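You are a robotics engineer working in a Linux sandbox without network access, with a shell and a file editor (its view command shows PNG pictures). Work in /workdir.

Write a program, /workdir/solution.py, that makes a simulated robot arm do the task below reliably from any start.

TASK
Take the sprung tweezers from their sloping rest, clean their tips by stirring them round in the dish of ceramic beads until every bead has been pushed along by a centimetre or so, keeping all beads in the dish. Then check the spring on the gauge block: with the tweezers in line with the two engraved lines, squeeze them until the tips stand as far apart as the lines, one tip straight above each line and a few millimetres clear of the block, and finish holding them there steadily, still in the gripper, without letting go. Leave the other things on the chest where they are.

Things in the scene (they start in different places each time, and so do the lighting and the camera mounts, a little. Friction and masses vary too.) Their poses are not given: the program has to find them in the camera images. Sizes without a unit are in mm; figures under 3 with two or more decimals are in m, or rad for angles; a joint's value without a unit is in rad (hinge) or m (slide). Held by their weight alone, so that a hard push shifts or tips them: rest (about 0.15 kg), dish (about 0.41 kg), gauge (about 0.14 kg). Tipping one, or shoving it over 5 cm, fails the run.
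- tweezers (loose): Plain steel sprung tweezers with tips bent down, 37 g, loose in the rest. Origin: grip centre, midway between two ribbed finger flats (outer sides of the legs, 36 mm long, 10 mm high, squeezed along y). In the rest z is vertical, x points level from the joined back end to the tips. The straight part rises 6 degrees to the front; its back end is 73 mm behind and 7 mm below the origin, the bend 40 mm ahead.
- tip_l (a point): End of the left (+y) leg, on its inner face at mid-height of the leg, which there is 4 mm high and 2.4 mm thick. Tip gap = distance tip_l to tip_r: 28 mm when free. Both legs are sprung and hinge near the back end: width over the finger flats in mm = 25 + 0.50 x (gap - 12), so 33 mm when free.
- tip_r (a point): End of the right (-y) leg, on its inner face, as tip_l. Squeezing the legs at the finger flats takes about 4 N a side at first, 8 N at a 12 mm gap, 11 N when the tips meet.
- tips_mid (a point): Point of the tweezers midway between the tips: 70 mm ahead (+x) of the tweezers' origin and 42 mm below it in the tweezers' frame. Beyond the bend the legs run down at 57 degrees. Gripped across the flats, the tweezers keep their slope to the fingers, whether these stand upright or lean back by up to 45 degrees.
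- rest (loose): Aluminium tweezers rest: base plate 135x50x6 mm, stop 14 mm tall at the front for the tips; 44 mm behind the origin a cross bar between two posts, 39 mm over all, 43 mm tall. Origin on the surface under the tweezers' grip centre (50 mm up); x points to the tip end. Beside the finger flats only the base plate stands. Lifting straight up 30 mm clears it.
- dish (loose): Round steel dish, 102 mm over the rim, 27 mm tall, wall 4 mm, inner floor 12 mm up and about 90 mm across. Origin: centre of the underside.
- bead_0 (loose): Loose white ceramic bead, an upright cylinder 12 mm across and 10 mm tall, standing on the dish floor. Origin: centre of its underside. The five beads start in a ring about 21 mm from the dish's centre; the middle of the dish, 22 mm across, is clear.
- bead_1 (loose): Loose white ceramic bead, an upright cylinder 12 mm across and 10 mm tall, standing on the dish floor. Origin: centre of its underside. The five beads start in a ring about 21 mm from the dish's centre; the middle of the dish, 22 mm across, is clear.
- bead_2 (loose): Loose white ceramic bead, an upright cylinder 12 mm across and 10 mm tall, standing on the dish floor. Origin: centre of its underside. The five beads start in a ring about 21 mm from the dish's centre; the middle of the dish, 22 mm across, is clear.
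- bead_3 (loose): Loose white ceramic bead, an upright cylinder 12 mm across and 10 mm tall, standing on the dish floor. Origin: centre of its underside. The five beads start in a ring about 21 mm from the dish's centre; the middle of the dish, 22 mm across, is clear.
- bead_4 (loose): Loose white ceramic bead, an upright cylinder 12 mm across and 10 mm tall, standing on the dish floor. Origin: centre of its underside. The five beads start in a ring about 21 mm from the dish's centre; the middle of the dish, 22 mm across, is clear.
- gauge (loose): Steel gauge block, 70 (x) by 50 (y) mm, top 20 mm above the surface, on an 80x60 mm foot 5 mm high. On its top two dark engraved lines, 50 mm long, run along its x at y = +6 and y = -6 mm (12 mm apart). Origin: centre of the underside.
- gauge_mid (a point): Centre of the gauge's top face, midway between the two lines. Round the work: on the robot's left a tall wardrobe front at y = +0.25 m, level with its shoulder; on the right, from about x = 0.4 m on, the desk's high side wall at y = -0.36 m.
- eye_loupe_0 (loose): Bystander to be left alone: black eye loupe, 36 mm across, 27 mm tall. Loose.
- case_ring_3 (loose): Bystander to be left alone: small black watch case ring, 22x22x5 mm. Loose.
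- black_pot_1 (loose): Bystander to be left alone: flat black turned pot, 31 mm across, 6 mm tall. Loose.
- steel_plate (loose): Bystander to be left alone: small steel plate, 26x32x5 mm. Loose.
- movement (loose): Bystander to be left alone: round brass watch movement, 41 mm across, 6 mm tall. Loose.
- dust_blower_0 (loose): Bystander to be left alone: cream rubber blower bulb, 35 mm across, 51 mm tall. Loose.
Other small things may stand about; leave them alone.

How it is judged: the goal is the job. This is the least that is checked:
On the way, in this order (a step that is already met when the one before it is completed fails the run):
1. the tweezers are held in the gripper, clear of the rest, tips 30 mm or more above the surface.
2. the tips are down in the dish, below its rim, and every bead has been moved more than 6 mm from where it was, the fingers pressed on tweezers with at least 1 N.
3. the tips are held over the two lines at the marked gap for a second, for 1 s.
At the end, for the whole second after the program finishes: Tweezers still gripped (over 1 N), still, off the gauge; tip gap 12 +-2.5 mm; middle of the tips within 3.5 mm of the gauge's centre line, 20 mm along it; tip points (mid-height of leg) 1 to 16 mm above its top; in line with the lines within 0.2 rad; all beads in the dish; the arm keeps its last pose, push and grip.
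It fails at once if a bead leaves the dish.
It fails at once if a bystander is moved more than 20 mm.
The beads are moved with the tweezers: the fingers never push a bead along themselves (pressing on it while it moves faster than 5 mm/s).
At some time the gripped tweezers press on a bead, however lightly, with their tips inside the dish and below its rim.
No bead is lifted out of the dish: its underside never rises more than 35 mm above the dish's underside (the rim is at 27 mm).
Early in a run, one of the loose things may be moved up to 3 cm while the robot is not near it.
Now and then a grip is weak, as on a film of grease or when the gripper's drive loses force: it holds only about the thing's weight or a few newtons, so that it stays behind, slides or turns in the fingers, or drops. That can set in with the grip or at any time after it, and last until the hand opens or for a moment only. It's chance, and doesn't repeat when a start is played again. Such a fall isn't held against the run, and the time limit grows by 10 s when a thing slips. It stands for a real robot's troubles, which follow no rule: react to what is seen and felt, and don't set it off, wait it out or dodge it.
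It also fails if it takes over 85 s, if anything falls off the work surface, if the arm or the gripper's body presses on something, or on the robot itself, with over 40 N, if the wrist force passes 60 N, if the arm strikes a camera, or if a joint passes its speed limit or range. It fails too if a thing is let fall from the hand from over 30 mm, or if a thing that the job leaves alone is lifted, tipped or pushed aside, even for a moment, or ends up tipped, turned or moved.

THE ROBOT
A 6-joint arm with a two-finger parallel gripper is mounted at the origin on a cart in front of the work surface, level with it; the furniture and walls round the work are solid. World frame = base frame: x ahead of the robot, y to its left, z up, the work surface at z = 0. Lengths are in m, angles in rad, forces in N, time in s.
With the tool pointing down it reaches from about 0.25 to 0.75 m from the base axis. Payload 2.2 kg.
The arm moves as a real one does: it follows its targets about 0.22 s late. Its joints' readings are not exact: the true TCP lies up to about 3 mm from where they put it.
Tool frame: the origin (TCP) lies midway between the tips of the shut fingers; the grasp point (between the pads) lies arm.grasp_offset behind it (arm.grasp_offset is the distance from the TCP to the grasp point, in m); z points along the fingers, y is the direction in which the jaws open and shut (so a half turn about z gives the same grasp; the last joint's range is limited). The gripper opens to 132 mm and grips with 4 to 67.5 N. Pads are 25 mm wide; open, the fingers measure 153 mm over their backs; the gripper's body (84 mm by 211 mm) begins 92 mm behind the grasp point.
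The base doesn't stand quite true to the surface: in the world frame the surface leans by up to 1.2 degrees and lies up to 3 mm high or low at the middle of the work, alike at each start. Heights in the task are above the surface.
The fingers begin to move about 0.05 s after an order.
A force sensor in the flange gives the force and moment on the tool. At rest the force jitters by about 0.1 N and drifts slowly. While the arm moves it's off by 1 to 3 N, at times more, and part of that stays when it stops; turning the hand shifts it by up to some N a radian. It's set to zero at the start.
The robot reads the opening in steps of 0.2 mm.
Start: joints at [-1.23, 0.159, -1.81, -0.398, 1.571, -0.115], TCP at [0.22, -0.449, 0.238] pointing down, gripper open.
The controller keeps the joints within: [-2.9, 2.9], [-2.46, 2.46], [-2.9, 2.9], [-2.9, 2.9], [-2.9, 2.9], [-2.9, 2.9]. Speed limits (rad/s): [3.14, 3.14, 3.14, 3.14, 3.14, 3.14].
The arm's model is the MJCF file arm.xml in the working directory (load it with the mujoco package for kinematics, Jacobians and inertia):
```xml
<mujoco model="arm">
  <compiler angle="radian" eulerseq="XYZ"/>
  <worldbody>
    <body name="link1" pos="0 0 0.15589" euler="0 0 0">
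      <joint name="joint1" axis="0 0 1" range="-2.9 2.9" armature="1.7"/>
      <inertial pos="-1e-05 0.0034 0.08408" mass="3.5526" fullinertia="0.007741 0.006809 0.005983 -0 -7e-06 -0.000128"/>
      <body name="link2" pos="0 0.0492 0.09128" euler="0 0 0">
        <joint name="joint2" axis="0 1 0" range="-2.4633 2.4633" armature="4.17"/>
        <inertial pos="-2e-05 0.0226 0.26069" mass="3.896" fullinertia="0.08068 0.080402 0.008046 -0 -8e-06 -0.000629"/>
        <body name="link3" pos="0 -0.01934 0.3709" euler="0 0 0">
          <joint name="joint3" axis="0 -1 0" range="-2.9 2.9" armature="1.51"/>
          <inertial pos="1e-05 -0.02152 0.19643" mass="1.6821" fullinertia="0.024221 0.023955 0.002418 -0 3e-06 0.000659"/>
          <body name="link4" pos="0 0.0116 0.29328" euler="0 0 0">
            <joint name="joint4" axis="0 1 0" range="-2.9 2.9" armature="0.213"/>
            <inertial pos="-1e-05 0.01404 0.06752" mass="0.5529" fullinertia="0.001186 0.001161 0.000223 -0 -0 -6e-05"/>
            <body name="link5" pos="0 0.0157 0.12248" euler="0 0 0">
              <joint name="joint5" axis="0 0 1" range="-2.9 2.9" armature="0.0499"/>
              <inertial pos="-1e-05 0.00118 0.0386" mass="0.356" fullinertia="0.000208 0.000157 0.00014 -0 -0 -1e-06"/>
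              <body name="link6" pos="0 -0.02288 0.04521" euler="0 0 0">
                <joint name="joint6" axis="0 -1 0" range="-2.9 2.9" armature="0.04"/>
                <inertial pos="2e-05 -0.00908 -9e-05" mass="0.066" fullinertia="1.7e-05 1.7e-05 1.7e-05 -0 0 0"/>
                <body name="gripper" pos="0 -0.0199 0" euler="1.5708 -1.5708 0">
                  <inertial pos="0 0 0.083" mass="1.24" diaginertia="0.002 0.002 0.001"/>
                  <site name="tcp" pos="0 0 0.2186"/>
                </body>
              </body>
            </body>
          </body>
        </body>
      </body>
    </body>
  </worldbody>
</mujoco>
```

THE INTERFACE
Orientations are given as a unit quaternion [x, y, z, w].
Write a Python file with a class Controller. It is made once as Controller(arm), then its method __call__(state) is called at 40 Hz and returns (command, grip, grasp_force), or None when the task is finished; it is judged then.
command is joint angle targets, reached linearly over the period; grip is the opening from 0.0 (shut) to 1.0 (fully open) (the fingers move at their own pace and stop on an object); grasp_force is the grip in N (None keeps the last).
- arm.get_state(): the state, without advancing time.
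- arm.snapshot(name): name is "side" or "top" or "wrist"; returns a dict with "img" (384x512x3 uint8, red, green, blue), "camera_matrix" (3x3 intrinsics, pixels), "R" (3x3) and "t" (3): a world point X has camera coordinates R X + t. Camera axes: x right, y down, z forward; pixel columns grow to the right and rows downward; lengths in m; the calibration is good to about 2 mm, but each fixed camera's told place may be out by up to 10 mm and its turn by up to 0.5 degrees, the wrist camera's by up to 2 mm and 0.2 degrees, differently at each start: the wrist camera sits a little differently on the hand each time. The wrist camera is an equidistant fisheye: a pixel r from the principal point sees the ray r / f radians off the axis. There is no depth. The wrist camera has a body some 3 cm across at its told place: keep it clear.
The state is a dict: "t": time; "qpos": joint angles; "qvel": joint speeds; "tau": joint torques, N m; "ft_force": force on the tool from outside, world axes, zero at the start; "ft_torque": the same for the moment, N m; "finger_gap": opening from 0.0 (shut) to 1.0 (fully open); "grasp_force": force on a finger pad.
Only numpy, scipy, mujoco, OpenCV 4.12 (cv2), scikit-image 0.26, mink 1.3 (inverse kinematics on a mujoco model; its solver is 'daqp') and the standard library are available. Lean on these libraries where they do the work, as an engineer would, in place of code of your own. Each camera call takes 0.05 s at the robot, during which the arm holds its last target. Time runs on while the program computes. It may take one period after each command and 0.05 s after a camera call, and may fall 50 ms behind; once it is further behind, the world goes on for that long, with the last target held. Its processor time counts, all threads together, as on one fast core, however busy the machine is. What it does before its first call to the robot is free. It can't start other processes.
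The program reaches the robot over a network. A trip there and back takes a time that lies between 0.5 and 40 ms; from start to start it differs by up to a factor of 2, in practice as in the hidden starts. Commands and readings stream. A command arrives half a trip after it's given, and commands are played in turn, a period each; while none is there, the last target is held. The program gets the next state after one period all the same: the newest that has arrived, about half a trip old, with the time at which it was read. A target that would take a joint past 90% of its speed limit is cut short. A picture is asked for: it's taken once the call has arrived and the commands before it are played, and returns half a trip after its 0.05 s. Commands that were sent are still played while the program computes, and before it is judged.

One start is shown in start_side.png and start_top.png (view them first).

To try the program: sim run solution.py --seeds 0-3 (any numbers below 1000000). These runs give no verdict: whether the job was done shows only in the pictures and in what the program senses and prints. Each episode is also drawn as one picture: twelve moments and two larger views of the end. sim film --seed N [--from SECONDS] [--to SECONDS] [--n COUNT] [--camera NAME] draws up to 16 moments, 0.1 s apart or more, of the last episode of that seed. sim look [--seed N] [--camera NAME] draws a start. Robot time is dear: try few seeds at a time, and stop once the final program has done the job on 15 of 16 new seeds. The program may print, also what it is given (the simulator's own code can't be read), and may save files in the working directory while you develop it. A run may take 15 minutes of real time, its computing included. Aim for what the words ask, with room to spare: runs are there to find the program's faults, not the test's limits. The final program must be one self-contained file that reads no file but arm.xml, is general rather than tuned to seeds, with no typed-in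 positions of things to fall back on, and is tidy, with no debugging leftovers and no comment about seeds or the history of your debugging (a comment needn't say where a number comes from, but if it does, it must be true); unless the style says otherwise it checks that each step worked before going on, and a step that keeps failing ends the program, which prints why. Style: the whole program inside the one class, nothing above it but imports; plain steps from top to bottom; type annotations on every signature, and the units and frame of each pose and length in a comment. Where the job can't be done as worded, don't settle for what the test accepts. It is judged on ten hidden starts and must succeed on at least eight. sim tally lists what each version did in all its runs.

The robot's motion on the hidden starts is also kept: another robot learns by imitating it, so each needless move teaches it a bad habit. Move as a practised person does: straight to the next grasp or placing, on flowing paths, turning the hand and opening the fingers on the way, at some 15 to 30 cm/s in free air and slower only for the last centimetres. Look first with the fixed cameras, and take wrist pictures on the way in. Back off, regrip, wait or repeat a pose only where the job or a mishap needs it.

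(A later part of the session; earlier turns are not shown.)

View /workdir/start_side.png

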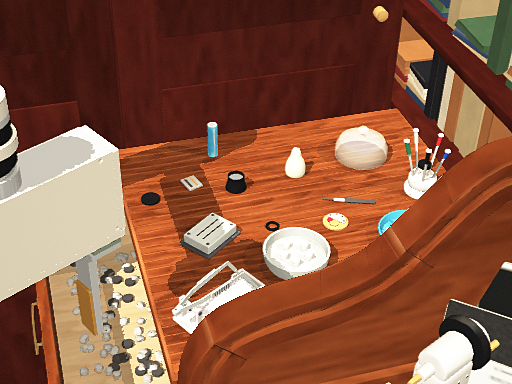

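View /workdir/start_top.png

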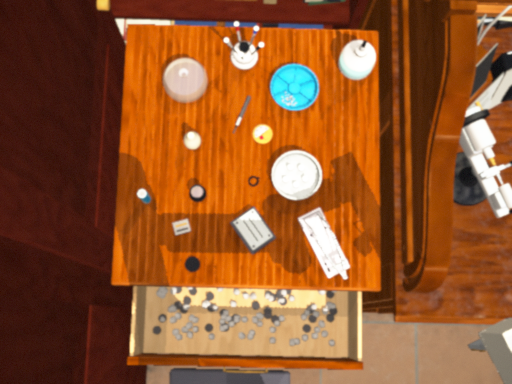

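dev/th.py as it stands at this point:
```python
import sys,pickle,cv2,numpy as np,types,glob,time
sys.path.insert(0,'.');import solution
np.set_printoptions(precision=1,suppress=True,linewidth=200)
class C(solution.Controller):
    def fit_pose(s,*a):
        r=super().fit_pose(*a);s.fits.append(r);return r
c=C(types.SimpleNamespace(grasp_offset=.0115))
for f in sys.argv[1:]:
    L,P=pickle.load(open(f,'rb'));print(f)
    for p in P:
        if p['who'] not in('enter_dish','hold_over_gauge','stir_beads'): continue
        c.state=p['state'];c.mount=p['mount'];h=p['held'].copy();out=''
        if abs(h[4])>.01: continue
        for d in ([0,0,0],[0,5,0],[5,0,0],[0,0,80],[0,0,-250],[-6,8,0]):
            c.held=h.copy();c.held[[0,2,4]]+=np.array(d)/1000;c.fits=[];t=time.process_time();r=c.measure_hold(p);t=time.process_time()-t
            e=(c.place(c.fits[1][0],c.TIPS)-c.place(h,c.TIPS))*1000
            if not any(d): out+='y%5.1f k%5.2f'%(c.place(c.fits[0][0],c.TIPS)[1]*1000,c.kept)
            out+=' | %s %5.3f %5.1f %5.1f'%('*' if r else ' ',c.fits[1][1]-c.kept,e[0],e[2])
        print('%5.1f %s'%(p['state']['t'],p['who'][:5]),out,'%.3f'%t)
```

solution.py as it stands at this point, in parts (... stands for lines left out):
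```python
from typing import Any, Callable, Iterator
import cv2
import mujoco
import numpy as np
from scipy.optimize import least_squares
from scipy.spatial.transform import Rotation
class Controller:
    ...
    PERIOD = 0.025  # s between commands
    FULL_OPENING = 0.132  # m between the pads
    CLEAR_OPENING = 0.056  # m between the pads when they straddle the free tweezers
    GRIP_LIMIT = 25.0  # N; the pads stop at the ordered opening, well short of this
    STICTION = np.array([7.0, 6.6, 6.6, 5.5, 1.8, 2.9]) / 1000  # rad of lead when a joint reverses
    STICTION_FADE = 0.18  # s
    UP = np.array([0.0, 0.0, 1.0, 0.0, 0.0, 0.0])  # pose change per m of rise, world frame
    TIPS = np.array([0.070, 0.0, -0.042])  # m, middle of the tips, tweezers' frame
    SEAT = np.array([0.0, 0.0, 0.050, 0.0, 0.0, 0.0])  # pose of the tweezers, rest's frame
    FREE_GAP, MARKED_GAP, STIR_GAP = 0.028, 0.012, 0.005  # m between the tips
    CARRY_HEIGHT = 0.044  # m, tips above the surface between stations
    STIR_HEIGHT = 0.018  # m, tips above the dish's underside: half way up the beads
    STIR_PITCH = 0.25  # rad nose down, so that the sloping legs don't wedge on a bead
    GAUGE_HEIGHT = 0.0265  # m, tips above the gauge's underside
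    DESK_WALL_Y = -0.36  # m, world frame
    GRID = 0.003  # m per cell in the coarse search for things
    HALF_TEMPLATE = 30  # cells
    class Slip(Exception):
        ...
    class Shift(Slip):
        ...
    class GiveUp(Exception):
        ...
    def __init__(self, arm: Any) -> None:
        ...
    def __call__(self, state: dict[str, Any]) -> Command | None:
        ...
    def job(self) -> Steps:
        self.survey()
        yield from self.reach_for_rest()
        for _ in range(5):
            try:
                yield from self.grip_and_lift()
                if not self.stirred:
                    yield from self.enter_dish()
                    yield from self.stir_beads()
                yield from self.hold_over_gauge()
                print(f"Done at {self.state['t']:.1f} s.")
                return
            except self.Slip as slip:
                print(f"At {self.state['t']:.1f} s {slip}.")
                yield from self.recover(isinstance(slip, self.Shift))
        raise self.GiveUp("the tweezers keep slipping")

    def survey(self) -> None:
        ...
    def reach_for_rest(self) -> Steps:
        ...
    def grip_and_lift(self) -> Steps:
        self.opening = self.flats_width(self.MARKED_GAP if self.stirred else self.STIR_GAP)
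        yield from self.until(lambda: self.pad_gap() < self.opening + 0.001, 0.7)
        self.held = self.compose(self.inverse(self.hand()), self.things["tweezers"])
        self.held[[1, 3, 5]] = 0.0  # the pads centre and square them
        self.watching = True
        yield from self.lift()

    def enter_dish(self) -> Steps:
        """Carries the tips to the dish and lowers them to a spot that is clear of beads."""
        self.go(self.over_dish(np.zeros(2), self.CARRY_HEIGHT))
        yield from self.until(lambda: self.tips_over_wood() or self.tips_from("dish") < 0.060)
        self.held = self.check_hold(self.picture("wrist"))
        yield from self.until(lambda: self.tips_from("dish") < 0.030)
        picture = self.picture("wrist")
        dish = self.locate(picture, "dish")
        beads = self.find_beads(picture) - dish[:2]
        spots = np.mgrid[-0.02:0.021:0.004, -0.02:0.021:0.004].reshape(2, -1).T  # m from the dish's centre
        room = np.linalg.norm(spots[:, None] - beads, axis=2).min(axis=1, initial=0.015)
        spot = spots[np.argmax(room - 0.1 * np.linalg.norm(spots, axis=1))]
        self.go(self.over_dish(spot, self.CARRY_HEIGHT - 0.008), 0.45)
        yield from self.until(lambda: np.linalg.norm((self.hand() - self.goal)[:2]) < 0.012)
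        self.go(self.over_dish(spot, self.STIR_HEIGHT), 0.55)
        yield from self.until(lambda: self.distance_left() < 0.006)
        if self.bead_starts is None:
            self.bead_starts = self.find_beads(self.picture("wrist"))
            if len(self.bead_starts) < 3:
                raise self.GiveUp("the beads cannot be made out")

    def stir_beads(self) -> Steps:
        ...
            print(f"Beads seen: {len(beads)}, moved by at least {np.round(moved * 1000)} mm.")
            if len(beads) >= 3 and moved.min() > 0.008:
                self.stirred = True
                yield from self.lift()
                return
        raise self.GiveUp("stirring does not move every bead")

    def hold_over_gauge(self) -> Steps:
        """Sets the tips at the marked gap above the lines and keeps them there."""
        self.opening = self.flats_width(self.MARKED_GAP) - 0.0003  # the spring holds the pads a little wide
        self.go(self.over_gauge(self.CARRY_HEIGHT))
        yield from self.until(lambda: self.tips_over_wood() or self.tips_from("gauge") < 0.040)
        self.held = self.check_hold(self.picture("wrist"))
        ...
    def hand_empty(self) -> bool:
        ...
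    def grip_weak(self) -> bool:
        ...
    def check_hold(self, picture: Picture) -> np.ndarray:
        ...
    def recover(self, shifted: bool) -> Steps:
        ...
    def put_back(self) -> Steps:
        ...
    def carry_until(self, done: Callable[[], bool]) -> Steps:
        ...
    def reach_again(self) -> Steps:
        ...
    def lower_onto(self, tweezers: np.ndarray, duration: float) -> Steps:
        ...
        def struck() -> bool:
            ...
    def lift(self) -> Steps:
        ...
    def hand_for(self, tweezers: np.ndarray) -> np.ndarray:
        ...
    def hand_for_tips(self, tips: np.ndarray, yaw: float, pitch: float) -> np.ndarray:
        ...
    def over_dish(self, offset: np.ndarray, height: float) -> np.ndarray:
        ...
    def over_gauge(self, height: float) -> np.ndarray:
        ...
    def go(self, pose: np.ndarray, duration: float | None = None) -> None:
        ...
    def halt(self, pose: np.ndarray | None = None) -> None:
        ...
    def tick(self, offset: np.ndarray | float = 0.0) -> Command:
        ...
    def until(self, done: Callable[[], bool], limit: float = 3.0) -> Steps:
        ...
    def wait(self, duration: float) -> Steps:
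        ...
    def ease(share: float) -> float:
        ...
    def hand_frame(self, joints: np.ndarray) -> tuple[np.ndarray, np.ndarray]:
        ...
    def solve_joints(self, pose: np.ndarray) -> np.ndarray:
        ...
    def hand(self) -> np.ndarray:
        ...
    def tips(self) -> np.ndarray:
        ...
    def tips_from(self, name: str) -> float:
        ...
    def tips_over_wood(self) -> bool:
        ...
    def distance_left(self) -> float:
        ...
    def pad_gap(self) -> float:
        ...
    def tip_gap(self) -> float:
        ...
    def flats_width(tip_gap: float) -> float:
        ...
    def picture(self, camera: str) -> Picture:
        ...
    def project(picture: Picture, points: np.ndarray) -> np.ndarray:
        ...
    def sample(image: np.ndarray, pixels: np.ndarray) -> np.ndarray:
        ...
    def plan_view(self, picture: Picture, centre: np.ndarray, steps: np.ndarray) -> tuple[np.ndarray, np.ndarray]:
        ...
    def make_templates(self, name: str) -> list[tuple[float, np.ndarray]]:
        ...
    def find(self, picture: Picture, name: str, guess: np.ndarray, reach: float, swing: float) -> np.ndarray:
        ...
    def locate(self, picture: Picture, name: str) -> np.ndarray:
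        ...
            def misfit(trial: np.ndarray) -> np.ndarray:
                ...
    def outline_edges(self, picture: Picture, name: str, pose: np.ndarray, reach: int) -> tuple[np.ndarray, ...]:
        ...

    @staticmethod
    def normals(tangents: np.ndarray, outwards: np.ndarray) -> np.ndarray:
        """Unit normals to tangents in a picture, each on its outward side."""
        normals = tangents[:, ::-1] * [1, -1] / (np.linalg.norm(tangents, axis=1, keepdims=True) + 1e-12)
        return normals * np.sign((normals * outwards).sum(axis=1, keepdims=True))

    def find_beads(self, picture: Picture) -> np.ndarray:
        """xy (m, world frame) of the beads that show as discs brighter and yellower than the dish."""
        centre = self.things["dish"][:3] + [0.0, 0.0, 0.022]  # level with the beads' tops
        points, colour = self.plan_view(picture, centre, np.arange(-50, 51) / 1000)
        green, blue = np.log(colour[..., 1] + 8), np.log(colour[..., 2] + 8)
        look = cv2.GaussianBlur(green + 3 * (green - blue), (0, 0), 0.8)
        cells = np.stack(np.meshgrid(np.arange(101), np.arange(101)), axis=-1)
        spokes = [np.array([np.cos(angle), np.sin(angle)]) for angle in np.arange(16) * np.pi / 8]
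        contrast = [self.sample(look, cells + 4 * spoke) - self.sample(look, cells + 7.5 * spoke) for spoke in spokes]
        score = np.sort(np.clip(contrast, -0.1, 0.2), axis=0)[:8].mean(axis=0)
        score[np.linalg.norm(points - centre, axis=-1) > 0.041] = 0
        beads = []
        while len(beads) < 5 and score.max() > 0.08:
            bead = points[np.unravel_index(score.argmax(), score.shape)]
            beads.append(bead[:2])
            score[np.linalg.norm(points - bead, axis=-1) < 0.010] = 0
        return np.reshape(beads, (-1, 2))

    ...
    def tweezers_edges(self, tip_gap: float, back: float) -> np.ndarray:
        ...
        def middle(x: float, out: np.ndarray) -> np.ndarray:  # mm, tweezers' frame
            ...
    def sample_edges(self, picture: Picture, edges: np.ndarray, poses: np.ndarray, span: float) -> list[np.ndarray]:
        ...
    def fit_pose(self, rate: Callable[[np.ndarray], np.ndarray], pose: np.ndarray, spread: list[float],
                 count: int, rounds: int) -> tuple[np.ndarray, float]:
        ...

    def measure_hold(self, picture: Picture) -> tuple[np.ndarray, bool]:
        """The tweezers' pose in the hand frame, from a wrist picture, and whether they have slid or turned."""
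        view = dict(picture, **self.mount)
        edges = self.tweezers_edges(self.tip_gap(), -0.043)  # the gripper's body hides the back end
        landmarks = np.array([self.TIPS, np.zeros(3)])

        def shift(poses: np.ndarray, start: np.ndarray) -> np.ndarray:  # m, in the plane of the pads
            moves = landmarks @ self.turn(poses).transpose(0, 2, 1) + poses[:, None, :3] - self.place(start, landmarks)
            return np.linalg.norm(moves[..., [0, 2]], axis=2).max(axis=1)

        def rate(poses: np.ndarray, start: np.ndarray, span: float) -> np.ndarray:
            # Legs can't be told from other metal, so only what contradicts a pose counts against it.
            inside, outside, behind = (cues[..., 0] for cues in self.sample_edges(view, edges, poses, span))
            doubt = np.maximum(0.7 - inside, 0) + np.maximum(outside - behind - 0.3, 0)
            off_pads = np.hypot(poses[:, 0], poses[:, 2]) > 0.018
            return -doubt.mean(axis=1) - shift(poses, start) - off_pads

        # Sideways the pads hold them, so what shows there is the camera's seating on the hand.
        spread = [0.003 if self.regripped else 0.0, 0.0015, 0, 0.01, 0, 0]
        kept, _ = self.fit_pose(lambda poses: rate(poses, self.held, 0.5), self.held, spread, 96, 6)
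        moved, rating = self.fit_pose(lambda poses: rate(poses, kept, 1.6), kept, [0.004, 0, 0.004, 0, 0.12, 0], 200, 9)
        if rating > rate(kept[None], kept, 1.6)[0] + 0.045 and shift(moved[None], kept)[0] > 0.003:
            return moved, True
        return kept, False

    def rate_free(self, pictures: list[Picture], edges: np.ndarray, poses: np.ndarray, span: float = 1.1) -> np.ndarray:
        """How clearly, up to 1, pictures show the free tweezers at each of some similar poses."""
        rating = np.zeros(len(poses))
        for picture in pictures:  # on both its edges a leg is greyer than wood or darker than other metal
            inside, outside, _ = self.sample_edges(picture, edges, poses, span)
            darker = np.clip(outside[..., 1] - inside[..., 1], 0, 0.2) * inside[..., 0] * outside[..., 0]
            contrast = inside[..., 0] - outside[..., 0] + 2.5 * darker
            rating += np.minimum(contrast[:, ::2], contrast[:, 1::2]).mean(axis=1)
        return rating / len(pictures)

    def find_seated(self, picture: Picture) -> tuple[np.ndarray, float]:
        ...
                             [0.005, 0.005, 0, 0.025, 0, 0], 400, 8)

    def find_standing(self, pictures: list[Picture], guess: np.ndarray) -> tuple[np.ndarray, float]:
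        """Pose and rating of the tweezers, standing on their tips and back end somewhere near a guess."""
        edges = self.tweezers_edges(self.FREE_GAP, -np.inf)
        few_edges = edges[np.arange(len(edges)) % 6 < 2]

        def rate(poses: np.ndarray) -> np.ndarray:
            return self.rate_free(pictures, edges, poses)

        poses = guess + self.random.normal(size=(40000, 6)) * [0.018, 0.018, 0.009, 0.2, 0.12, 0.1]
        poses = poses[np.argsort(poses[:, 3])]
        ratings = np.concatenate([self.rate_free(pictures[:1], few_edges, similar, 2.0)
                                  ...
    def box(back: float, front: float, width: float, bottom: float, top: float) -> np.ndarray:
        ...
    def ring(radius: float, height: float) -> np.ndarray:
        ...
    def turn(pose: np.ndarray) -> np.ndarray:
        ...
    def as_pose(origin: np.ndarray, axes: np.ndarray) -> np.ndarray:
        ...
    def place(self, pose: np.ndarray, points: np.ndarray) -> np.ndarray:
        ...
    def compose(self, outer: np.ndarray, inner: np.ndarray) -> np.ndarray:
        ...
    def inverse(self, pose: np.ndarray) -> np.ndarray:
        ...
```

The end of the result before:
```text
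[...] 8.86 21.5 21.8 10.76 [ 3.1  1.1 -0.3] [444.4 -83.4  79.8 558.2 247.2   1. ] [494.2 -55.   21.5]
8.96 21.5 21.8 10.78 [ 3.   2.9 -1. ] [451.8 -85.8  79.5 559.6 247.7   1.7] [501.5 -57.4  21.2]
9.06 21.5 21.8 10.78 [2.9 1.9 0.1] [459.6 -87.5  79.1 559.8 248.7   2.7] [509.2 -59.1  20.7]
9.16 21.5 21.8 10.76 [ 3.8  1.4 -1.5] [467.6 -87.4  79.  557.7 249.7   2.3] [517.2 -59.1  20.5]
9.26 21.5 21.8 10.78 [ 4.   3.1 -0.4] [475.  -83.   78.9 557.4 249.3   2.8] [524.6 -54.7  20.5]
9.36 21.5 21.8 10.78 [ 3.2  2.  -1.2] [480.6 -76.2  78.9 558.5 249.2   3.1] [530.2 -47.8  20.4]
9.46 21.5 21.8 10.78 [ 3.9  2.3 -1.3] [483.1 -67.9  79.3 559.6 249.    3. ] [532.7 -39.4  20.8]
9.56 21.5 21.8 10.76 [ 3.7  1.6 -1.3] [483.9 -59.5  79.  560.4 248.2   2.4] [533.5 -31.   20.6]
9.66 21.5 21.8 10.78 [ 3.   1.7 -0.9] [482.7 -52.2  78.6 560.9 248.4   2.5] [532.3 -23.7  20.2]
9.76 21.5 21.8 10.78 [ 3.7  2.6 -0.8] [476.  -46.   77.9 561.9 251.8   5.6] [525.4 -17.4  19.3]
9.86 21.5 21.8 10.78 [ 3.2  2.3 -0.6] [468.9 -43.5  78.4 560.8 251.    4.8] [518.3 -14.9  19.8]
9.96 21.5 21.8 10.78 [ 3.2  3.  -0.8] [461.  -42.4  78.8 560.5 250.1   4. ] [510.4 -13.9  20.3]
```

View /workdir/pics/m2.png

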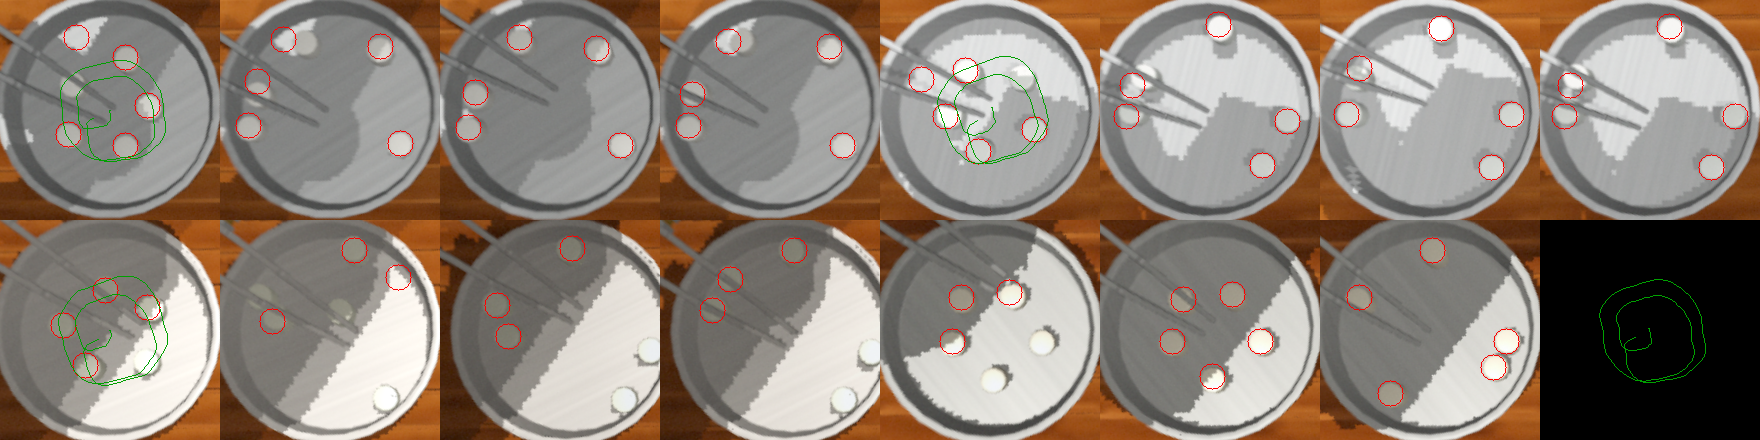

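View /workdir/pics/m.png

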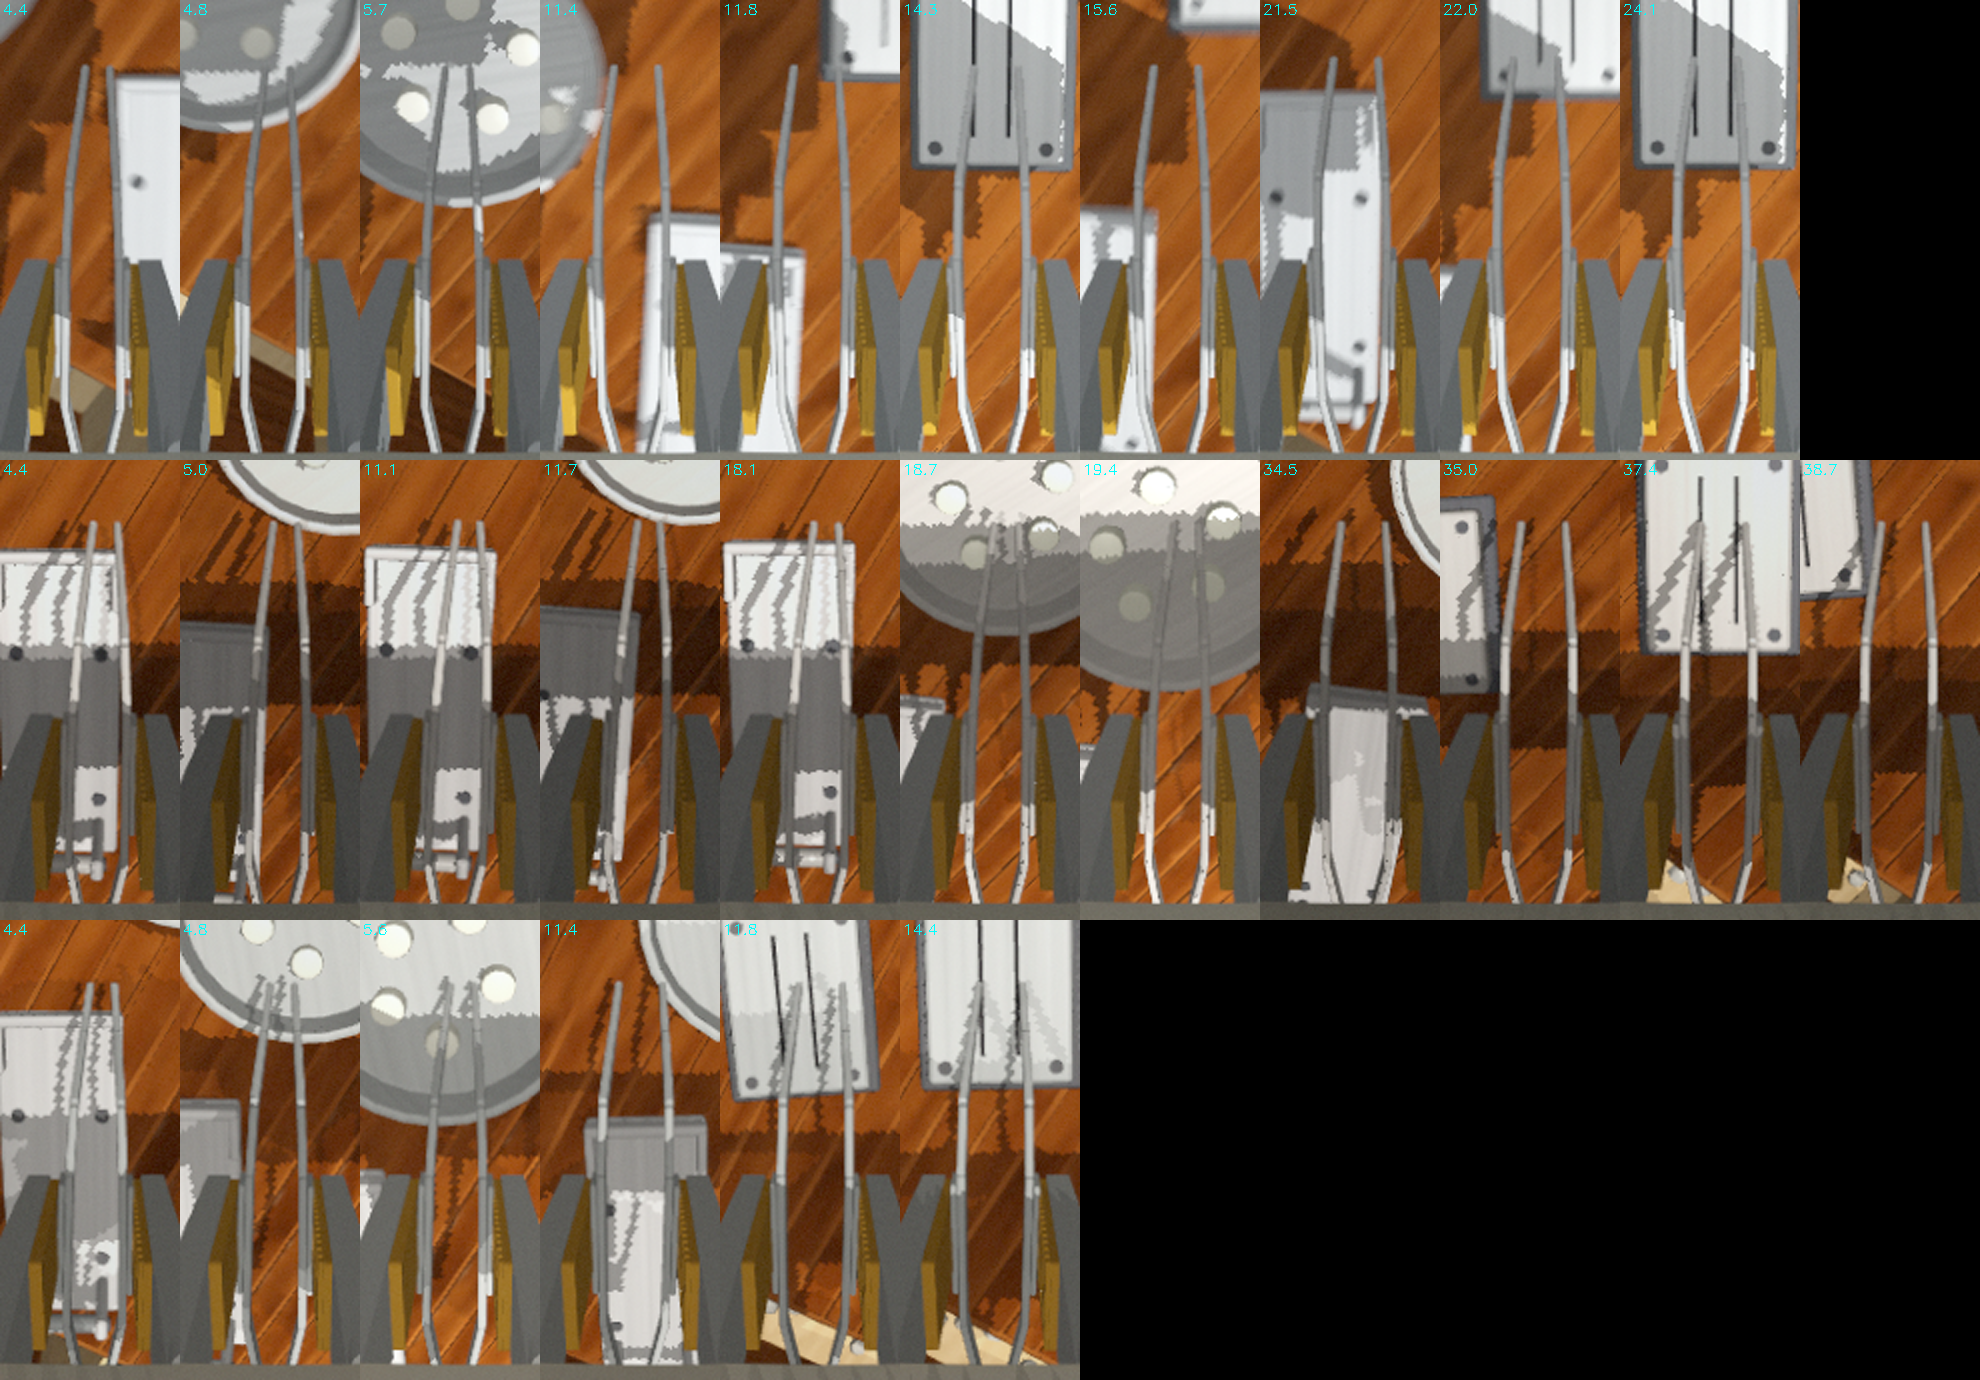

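```bash
cd /workdir; cat > dev/bd3.py <<'E'
import sys,pickle,cv2,numpy as np,types,glob
sys.path.insert(0,'.');import solution
C=solution.Controller(types.SimpleNamespace(grasp_offset=.0115));T=[]
for f in sys.argv[1:]:
    L,P=pickle.load(open(f,'rb'));dish=P[-1]['things']['dish'];C.things['dish']=dish
    k=[i for i,p in enumerate(P) if p['who']=='stir_beads']
    if not k: continue
    r=[]
    for p in (P[k[0]-1],P[k[0]]):
        im=C.plan_view(p,dish[:3]+[0,0,.022],np.arange(-75,75)/1500)[1]
        t=np.log((im[...,0]+im[...,1]+16)/(2*im[...,2]+16));t=cv2.GaussianBlur(t,(0,0),1.2);t-=np.median(t[40:110,40:110])
        v=im.astype('u1')
        for b in C.find_beads(p): cv2.circle(v,tuple(((b-dish[:2])*1500+75).astype(int)),9,(255,0,0))
        r+=[v,np.dstack([np.clip(100+t*1500,0,255).astype('u1')]*3)]
    T.append(np.hstack(r))
while len(T)%3: T.append(T[0]*0)
cv2.imwrite('pics/m.png',np.vstack([np.hstack(T[i:i+3]) for i in range(0,len(T),3)])[...,::-1])
E
python dev/bd3.py data/r_*
```

View /workdir/pics/m.png

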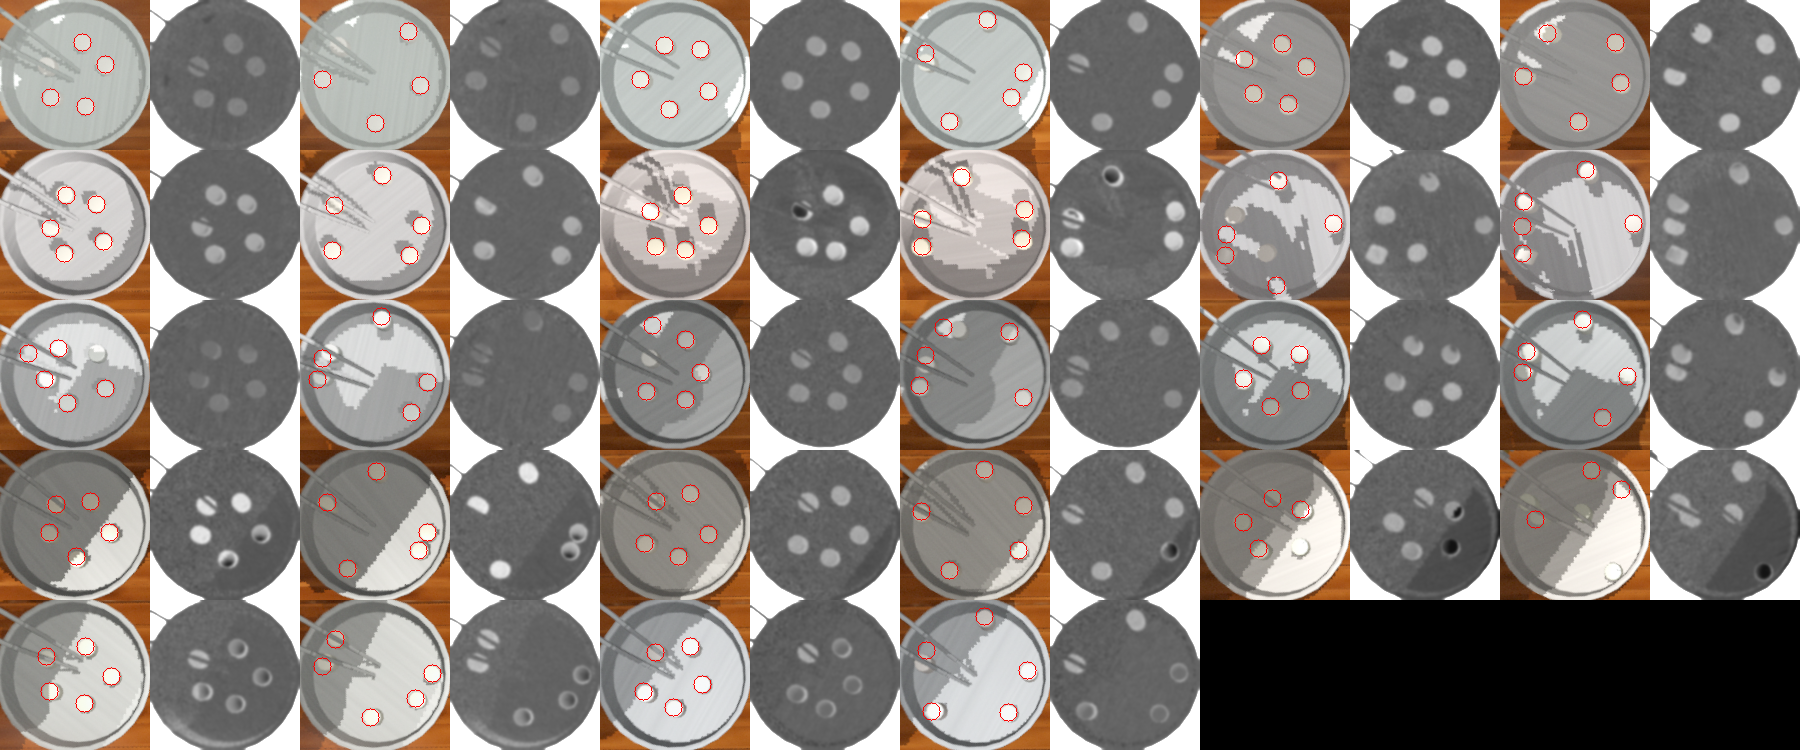

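```bash
cd /workdir; python - <<'E'
s=open('solution.py').read()
def rep(a,b):
    global s
    assert s.count(a)==1,a
    s=s.replace(a,b)
def between(a,b,new):
    global s
    i=s.index(a);j=s.index(b,i);s=s[:i]+new+s[j:]
between("    def find_beads(","        beads = []",'''    def find_beads(self, picture: Picture, reach: float = 0.041) -> np.ndarray:
        """xy (m, world frame) of the beads that show within reach (m) of the dish's centre."""
        centre = self.things["dish"][:3] + [0.0, 0.0, 0.022]  # level with the beads' tops
        points, colour = self.plan_view(picture, centre, np.arange(-50, 51) / 1000)
        radius = np.linalg.norm(points - centre, axis=-1)
        red, green, blue = cv2.split(cv2.GaussianBlur(colour, (0, 0), 0.8))
        # A bead is yellower than the dish in light and shadow, unless it is overexposed.
        tint = np.log((red + green + 16) / (2 * blue + 16))
        tint -= np.median(tint[radius < 0.04])
        look = np.clip(np.maximum((tint - 0.004) / 0.012, (green - 238) / 12), 0, 1) * (radius < 0.046)
        cells = np.stack(np.meshgrid(np.arange(101), np.arange(101)), axis=-1)  # 1 mm each
        spokes = [np.array([np.cos(angle), np.sin(angle)]) for angle in np.arange(16) * np.pi / 8]
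        contrast = [self.sample(look, cells + 4 * spoke) - self.sample(look, cells + 8.5 * spoke) for spoke in spokes]
        score = cv2.GaussianBlur(np.sort(contrast, axis=0)[:13].mean(axis=0), (0, 0), 0.8) * (radius < reach)
''')
rep("score.max() > 0.08","score.max() > 0.3")
rep('self.bead_starts = self.find_beads(self.picture("wrist"))','self.bead_starts = self.find_beads(self.picture("wrist"), 0.028)')
between("        # Sideways the pads hold","        moved, rating =",'''        # Sideways the pads hold them, so what shows there is mostly the camera's seating on the hand.
        spread = [0.002 if self.regripped else 0.0, 0.002, 0, 0.02, 0, 0]
        kept, _ = self.fit_pose(lambda poses: self.rate_free([view], edges, poses), self.held, spread, 240, 6)
''')
rep("lambda poses: rate(poses, kept, 1.6), kept,","rate, kept,")
rep("rate(kept[None], kept, 1.6)[0] + 0.045 and shift(moved[None], kept)[0] > 0.003","rate(kept[None])[0] + 0.05 and shift(moved[None])[0] > 0.004")
rep("def shift(poses: np.ndarray, start: np.ndarray)","def shift(poses: np.ndarray)");rep("self.place(start, landmarks)","self.place(kept, landmarks)")
rep("def rate(poses: np.ndarray, start: np.ndarray, span: float)","def rate(poses: np.ndarray)");rep("(view, edges, poses, span))","(view, edges, poses, 1.6))");rep("shift(poses, start)","shift(poses)")
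i=s.index("        # Sideways the pads hold");j=s.index("        moved, rating =");blk=s[i:j];s=s[:i]+s[j:]
rep("        landmarks = np.array([self.TIPS, np.zeros(3)])\n",blk+"        landmarks = np.array([self.TIPS, np.zeros(3)])\n")
s=s.replace("rate_free","rate_legs").replace("pictures show the free tweezers","pictures show the tweezers")
open('solution.py','w').write(s)
E
python dev/bd3.py data/r_*
cat > dev/th.py <<'E'
import sys,pickle,cv2,numpy as np,types,glob,time
sys.path.insert(0,'.');import solution
np.set_printoptions(precision=1,suppress=True,linewidth=200)
class C(solution.Controller):
    def fit_pose(s,rate,pose,*a):
        r=super().fit_pose(rate,pose,*a);s.fits.append(r+(r[1]-rate(pose[None])[0],));return r
c=C(types.SimpleNamespace(grasp_offset=.0115))
for f in sys.argv[1:]:
    L,P=pickle.load(open(f,'rb'));print(f);k=[p for p in P if p['who'] in('enter_dish','hold_over_gauge')]
    e=[p for p in k if p['who']=='enter_dish'][:1];g=[p for p in k if p['who']=='hold_over_gauge'][:3];lat=np.zeros(2)
    for p in e+g[:1]+g[2:3]:
        c.state=p['state'];c.mount=p['mount'];h=p['held'].copy();out='';h[[1,3]]=lat
        if abs(h[4])>.01 or abs(h[0])>.005: continue
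        for d in ([0,0,0],[0,7,0],[5,0,0],[0,0,80],[0,0,-250],[-6,8,0]):
            c.held=h.copy();c.held[[0,2,4]]+=np.array(d)/1000;c.fits=[];t=time.process_time();_,r=c.measure_hold(p);t=time.process_time()-t
            e=(c.place(c.fits[1][0],c.TIPS)-c.place(h,c.TIPS))*1000
            if not any(d): out+='y%5.1f r%5.2f'%(c.place(c.fits[0][0],c.TIPS)[1]*1000,c.fits[0][1]);lat=c.fits[0][0][[1,3]]
            out+=' | %s %5.3f %5.1f %5.1f'%('*' if r else ' ',c.fits[1][2],e[0],e[2])
        print('%5.1f %s'%(p['state']['t'],p['who'][:5]),out,'%.3f'%t)
E
OMP_NUM_THREADS=1 python dev/th.py data/r_*
```

View /workdir/pics/m.png

```text
data/r_21777389_537.pkl
  4.6 enter y -4.5 r 0.49 |   0.022  -0.4   0.4 |   0.017   0.4   3.2 | * 0.192  -1.1  -0.4 | * 0.087  -1.1  -1.4 | * 0.161  -0.8   0.7 | * 0.119  -0.2   1.9 0.040
 11.4 hold_ y -3.9 r 0.62 |   0.015  -0.6   1.0 |   0.034   0.6   3.5 | * 0.142  -0.6   1.0 | * 0.080  -0.8  -0.2 | * 0.173   0.6   3.5 | * 0.141   0.2   2.8 0.043
 14.2 hold_ y -3.6 r 0.39 |   0.011  -0.9   0.8 |   0.056   2.6   7.5 | * 0.082   0.3   3.1 |   0.020  -4.2  -5.2 | * 0.053   5.1  13.4 | * 0.076   2.1   6.7 0.040
data/r_21778741_711.pkl
  4.7 enter y -2.1 r 0.64 |   -0.000  -0.0   0.0 |   0.026   0.8   2.5 | * 0.180  -0.3  -0.6 | * 0.077  -0.8  -1.7 | * 0.160   0.9   3.1 | * 0.148   0.8   2.6 0.040
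 16.0 hold_ y -1.7 r 0.59 |   0.002  -0.3   0.6 |   0.046   0.8   2.3 | * 0.107   0.5   2.0 | * 0.065  -0.7  -0.2 | * 0.100   0.2   1.1 | * 0.117   0.1   5.9 0.042
 18.7 hold_ y -1.6 r 0.42 |   0.000   0.4   0.8 |   0.064   3.4   8.0 | * 0.080   3.0   7.2 |   0.001  -3.6  -5.0 |   0.045   6.0  13.6 | * 0.091   3.1   7.2 0.039
data/r_21783160_905.pkl
  4.5 enter y -0.5 r 0.36 |   0.004  -0.9   0.1 |   0.005  -0.2   5.1 | * 0.100  -4.1   0.1 |   0.000  -3.5  -5.3 | * 0.129   0.5   9.8 | * 0.092   0.1   2.8 0.040
 20.9 hold_ y -0.4 r 0.49 |   0.026   1.3   1.4 | * 0.053   0.7  -0.5 | * 0.152   1.3   1.3 | * 0.085   1.1   1.2 | * 0.170   1.5   1.7 | * 0.179   0.9  -0.1 0.048
 23.6 hold_ y -0.5 r 0.43 |   0.025   0.9   0.8 |   0.106   3.4   6.2 | * 0.117   2.4   3.5 |   0.048  -1.4  -4.0 | * 0.096   6.2  12.5 | * 0.115   6.6  12.5 0.043
data/r_21786021_815.pkl
  4.6 enter y -4.0 r 0.62 |   0.048  -1.1   0.3 |   0.062   0.3   3.2 | * 0.247  -1.2  -0.1 | * 0.113  -1.3  -0.2 | * 0.214  -0.3   1.7 | * 0.238   0.0   2.5 0.041
 11.5 hold_ y -3.5 r 0.54 |   0.016  -0.5   0.1 |   0.031   0.6   3.3 | * 0.125   0.7   1.6 | * 0.080  -0.8   0.1 | * 0.154   0.8   4.1 | * 0.152   0.5   3.1 0.044
 14.2 hold_ y -3.3 r 0.33 |   0.035   2.7   7.3 |   0.041   2.8   8.1 | * 0.081   8.1  18.1 |   0.046   3.5   9.4 | * 0.079   5.8  14.1 | * 0.146   2.0   6.5 0.041
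data/r_22011123_382.pkl
  4.5 enter y -3.0 r 0.64 |   0.008  -0.3   0.1 | * 0.059   0.5   1.8 | * 0.231  -0.5  -0.6 | * 0.076  -0.9  -1.3 | * 0.205   0.4   1.6 | * 0.173  -0.4  -0.1 0.044
data/r_22015873_602.pkl
  4.5 enter y -3.4 r 0.36 |   0.002  -0.0  -0.7 |   0.000  -0.0   7.0 | * 0.098  -1.0  -4.9 |   0.067  -1.4  -4.7 | * 0.121   0.1   6.4 | * 0.144  -1.0   2.4 0.042
 11.4 hold_ y -2.5 r 0.55 |   0.000  -0.2   0.1 |   0.023   0.0   5.2 | * 0.143  -0.2   0.2 | * 0.068  -0.8  -1.5 | * 0.117   0.7   2.2 | * 0.139  -0.4   4.9 0.044
data/r_22019962_858.pkl
  4.4 enter y -2.9 r 0.58 |   0.001   0.6  -0.3 |   0.037   0.8   6.1 | * 0.135   0.2   0.1 |   0.049  -1.1  -4.2 | * 0.135   0.5   0.5 | * 0.130  -0.3  -1.1 0.046
 19.6 hold_ y -1.6 r 0.56 |   0.005   0.6   1.0 |   0.031   0.9   1.4 | * 0.148   0.7   1.1 | * 0.094  -0.5  -1.4 | * 0.098   0.7   1.3 | * 0.149   0.5   0.1 0.044
 22.6 hold_ y -1.4 r 0.50 |   0.005   0.9   1.3 | * 0.102   4.1   8.0 | * 0.106   4.6   9.2 |   0.044   0.4   0.3 | * 0.089   6.3  13.7 | * 0.204   5.1  10.6 0.043
data/r_22027179_1034.pkl
 10.1 enter y -4.7 r 0.20 | * 0.111  -9.1 -18.3 | * 0.138  -9.0 -16.6 | * 0.141  -9.2 -20.1 | * 0.106  -9.1 -16.9 | * 0.126  -9.4 -19.3 | * 0.105  -9.2 -17.6 0.047
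data/r_22140646_753.pkl
  4.4 enter y -2.7 r 0.38 |   0.003  -0.7  -1.1 |   0.002  -0.3   7.4 | * 0.078  -2.0  -1.9 |   0.035 -10.2 -12.5 | * 0.097  -0.4   9.5 | * 0.119  -0.5   0.4 0.043
data/r_22140898_762.pkl
  4.6 enter y -2.3 r 0.55 |   0.037  -1.1   1.7 |   0.035   0.3   6.7 | * 0.160  -0.7   2.0 | * 0.100  -1.3   1.2 | * 0.133  -0.5   3.7 | * 0.173  -1.2   2.2 0.046
data/r_22145958_973.pkl
  4.4 enter y -2.7 r 0.48 |   0.050  -1.3   0.2 |   0.028  -0.2   2.7 | * 0.182  -0.9   1.5 | * 0.085  -1.6  -0.6 | * 0.153  -0.8   2.1 | * 0.116  -0.9   1.6 0.043
 11.4 hold_ y -2.0 r 0.46 |   0.023  -0.9   1.7 |   0.019   0.1   3.3 | * 0.188  -0.2   2.8 | * 0.050  -1.6   0.2 | * 0.169   0.0   3.2 | * 0.121  -0.0   3.0 0.046
 14.3 hold_ y -2.1 r 0.37 |   0.040   0.7   4.0 |   0.043   3.6  10.1 | * 0.121   0.1   3.2 |   0.030   0.8   4.2 | * 0.105   4.4  12.0 | * 0.176   3.8  10.6 0.046
data/r_22156583_597.pkl
  4.4 enter y -3.0 r 0.54 |   -0.000   0.0  -0.0 |   0.045   0.4   2.2 | * 0.109  -0.0   1.1 |   0.031  -1.2  -3.0 | * 0.122  -0.2   0.8 | * 0.093  -0.6  -0.1 0.043
 11.2 hold_ y -2.6 r 0.54 |   0.002  -0.4   0.2 |   0.032   0.9   2.5 | * 0.179  -0.3   0.4 | * 0.076  -0.7  -0.4 | * 0.163   0.1   1.3 | * 0.168   0.0   1.0 0.046
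 14.0 hold_ y -2.6 r 0.48 |   0.013   2.5   5.8 |   0.079   2.9   6.6 | * 0.139   2.7   6.2 |   0.006   0.6   2.1 | * 0.117   5.8  13.6 | * 0.186   2.2   5.3 0.043
data/r_22158128_564.pkl
  4.4 enter y -2.1 r 0.58 |   0.019  -0.6  -0.0 |   0.021   0.5   2.7 | * 0.188  -1.1   0.4 | * 0.074  -1.0  -0.8 | * 0.131   0.3   3.4 | * 0.130  -1.0   0.5 0.043
 11.2 hold_ y -1.5 r 0.58 |   0.004   0.5   1.6 |   0.022   0.6   7.0 | * 0.137   0.3   1.3 | * 0.083   0.5   1.6 | * 0.142   0.5   1.6 | * 0.134   0.4   6.8 0.045
 13.6 hold_ y -1.3 r 0.45 |   0.006   0.9   2.2 | * 0.088   3.9   8.3 |   0.047  -0.0   4.5 |   0.004  -1.5  -2.4 | * 0.091   6.1  13.8 | * 0.191   4.6   9.8 0.046
data/r_22160630_1859.pkl
  4.4 enter y -5.0 r 0.40 |   0.006  -0.9   0.2 |   0.022   0.5   3.0 | * 0.112  -0.3  -1.0 | * 0.063  -1.0  -0.6 | * 0.112   0.2   1.4 | * 0.129  -0.5   0.9 0.043
data/r_22162486_612.pkl
  4.4 enter y -3.9 r 0.39 |   0.021  -1.1  -0.0 |   0.000  -0.1   7.0 | * 0.114  -0.4  -1.4 | * 0.085  -1.4  -0.8 | * 0.111  -0.3   1.3 | * 0.130  -1.0   0.1 0.046
 11.4 hold_ y -3.5 r 0.48 |   0.002  -1.2  -0.4 |   0.023   0.2   2.3 |   0.036  -0.7  -0.4 |   0.030  -1.3  -2.3 | * 0.108  -0.9  -0.4 | * 0.076  -0.7   0.5 0.045
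 14.4 hold_ y -3.0 r 0.46 |   0.012   0.6   2.6 |   0.074   2.9   7.6 | * 0.131   0.4   2.7 |   0.006   0.1   1.4 | * 0.109   5.2  12.9 | * 0.112   2.0   5.9 0.046
data/r_22170669_595.pkl
  4.5 enter y -2.0 r 0.59 |   0.001  -0.6   0.4 | * 0.052   0.5   2.3 | * 0.157  -0.8  -0.2 | * 0.072  -0.9  -1.7 | * 0.116   0.0   1.4 | * 0.149  -0.0   1.3 0.045
 11.2 hold_ y -1.6 r 0.39 |   0.002  -0.8   0.5 |   0.006   0.7   4.1 | * 0.101   0.4   3.4 | * 0.081  -0.4  -2.7 | * 0.117   0.3   3.5 | * 0.117   0.0   4.3 0.046
 14.1 hold_ y -1.7 r 0.40 |   0.020   0.2   4.5 |   0.055   0.9   6.4 | * 0.069  -0.5   3.5 |   0.039  -2.4   0.1 |   0.027   5.0  11.9 | * 0.088   0.5   5.5 0.043
```

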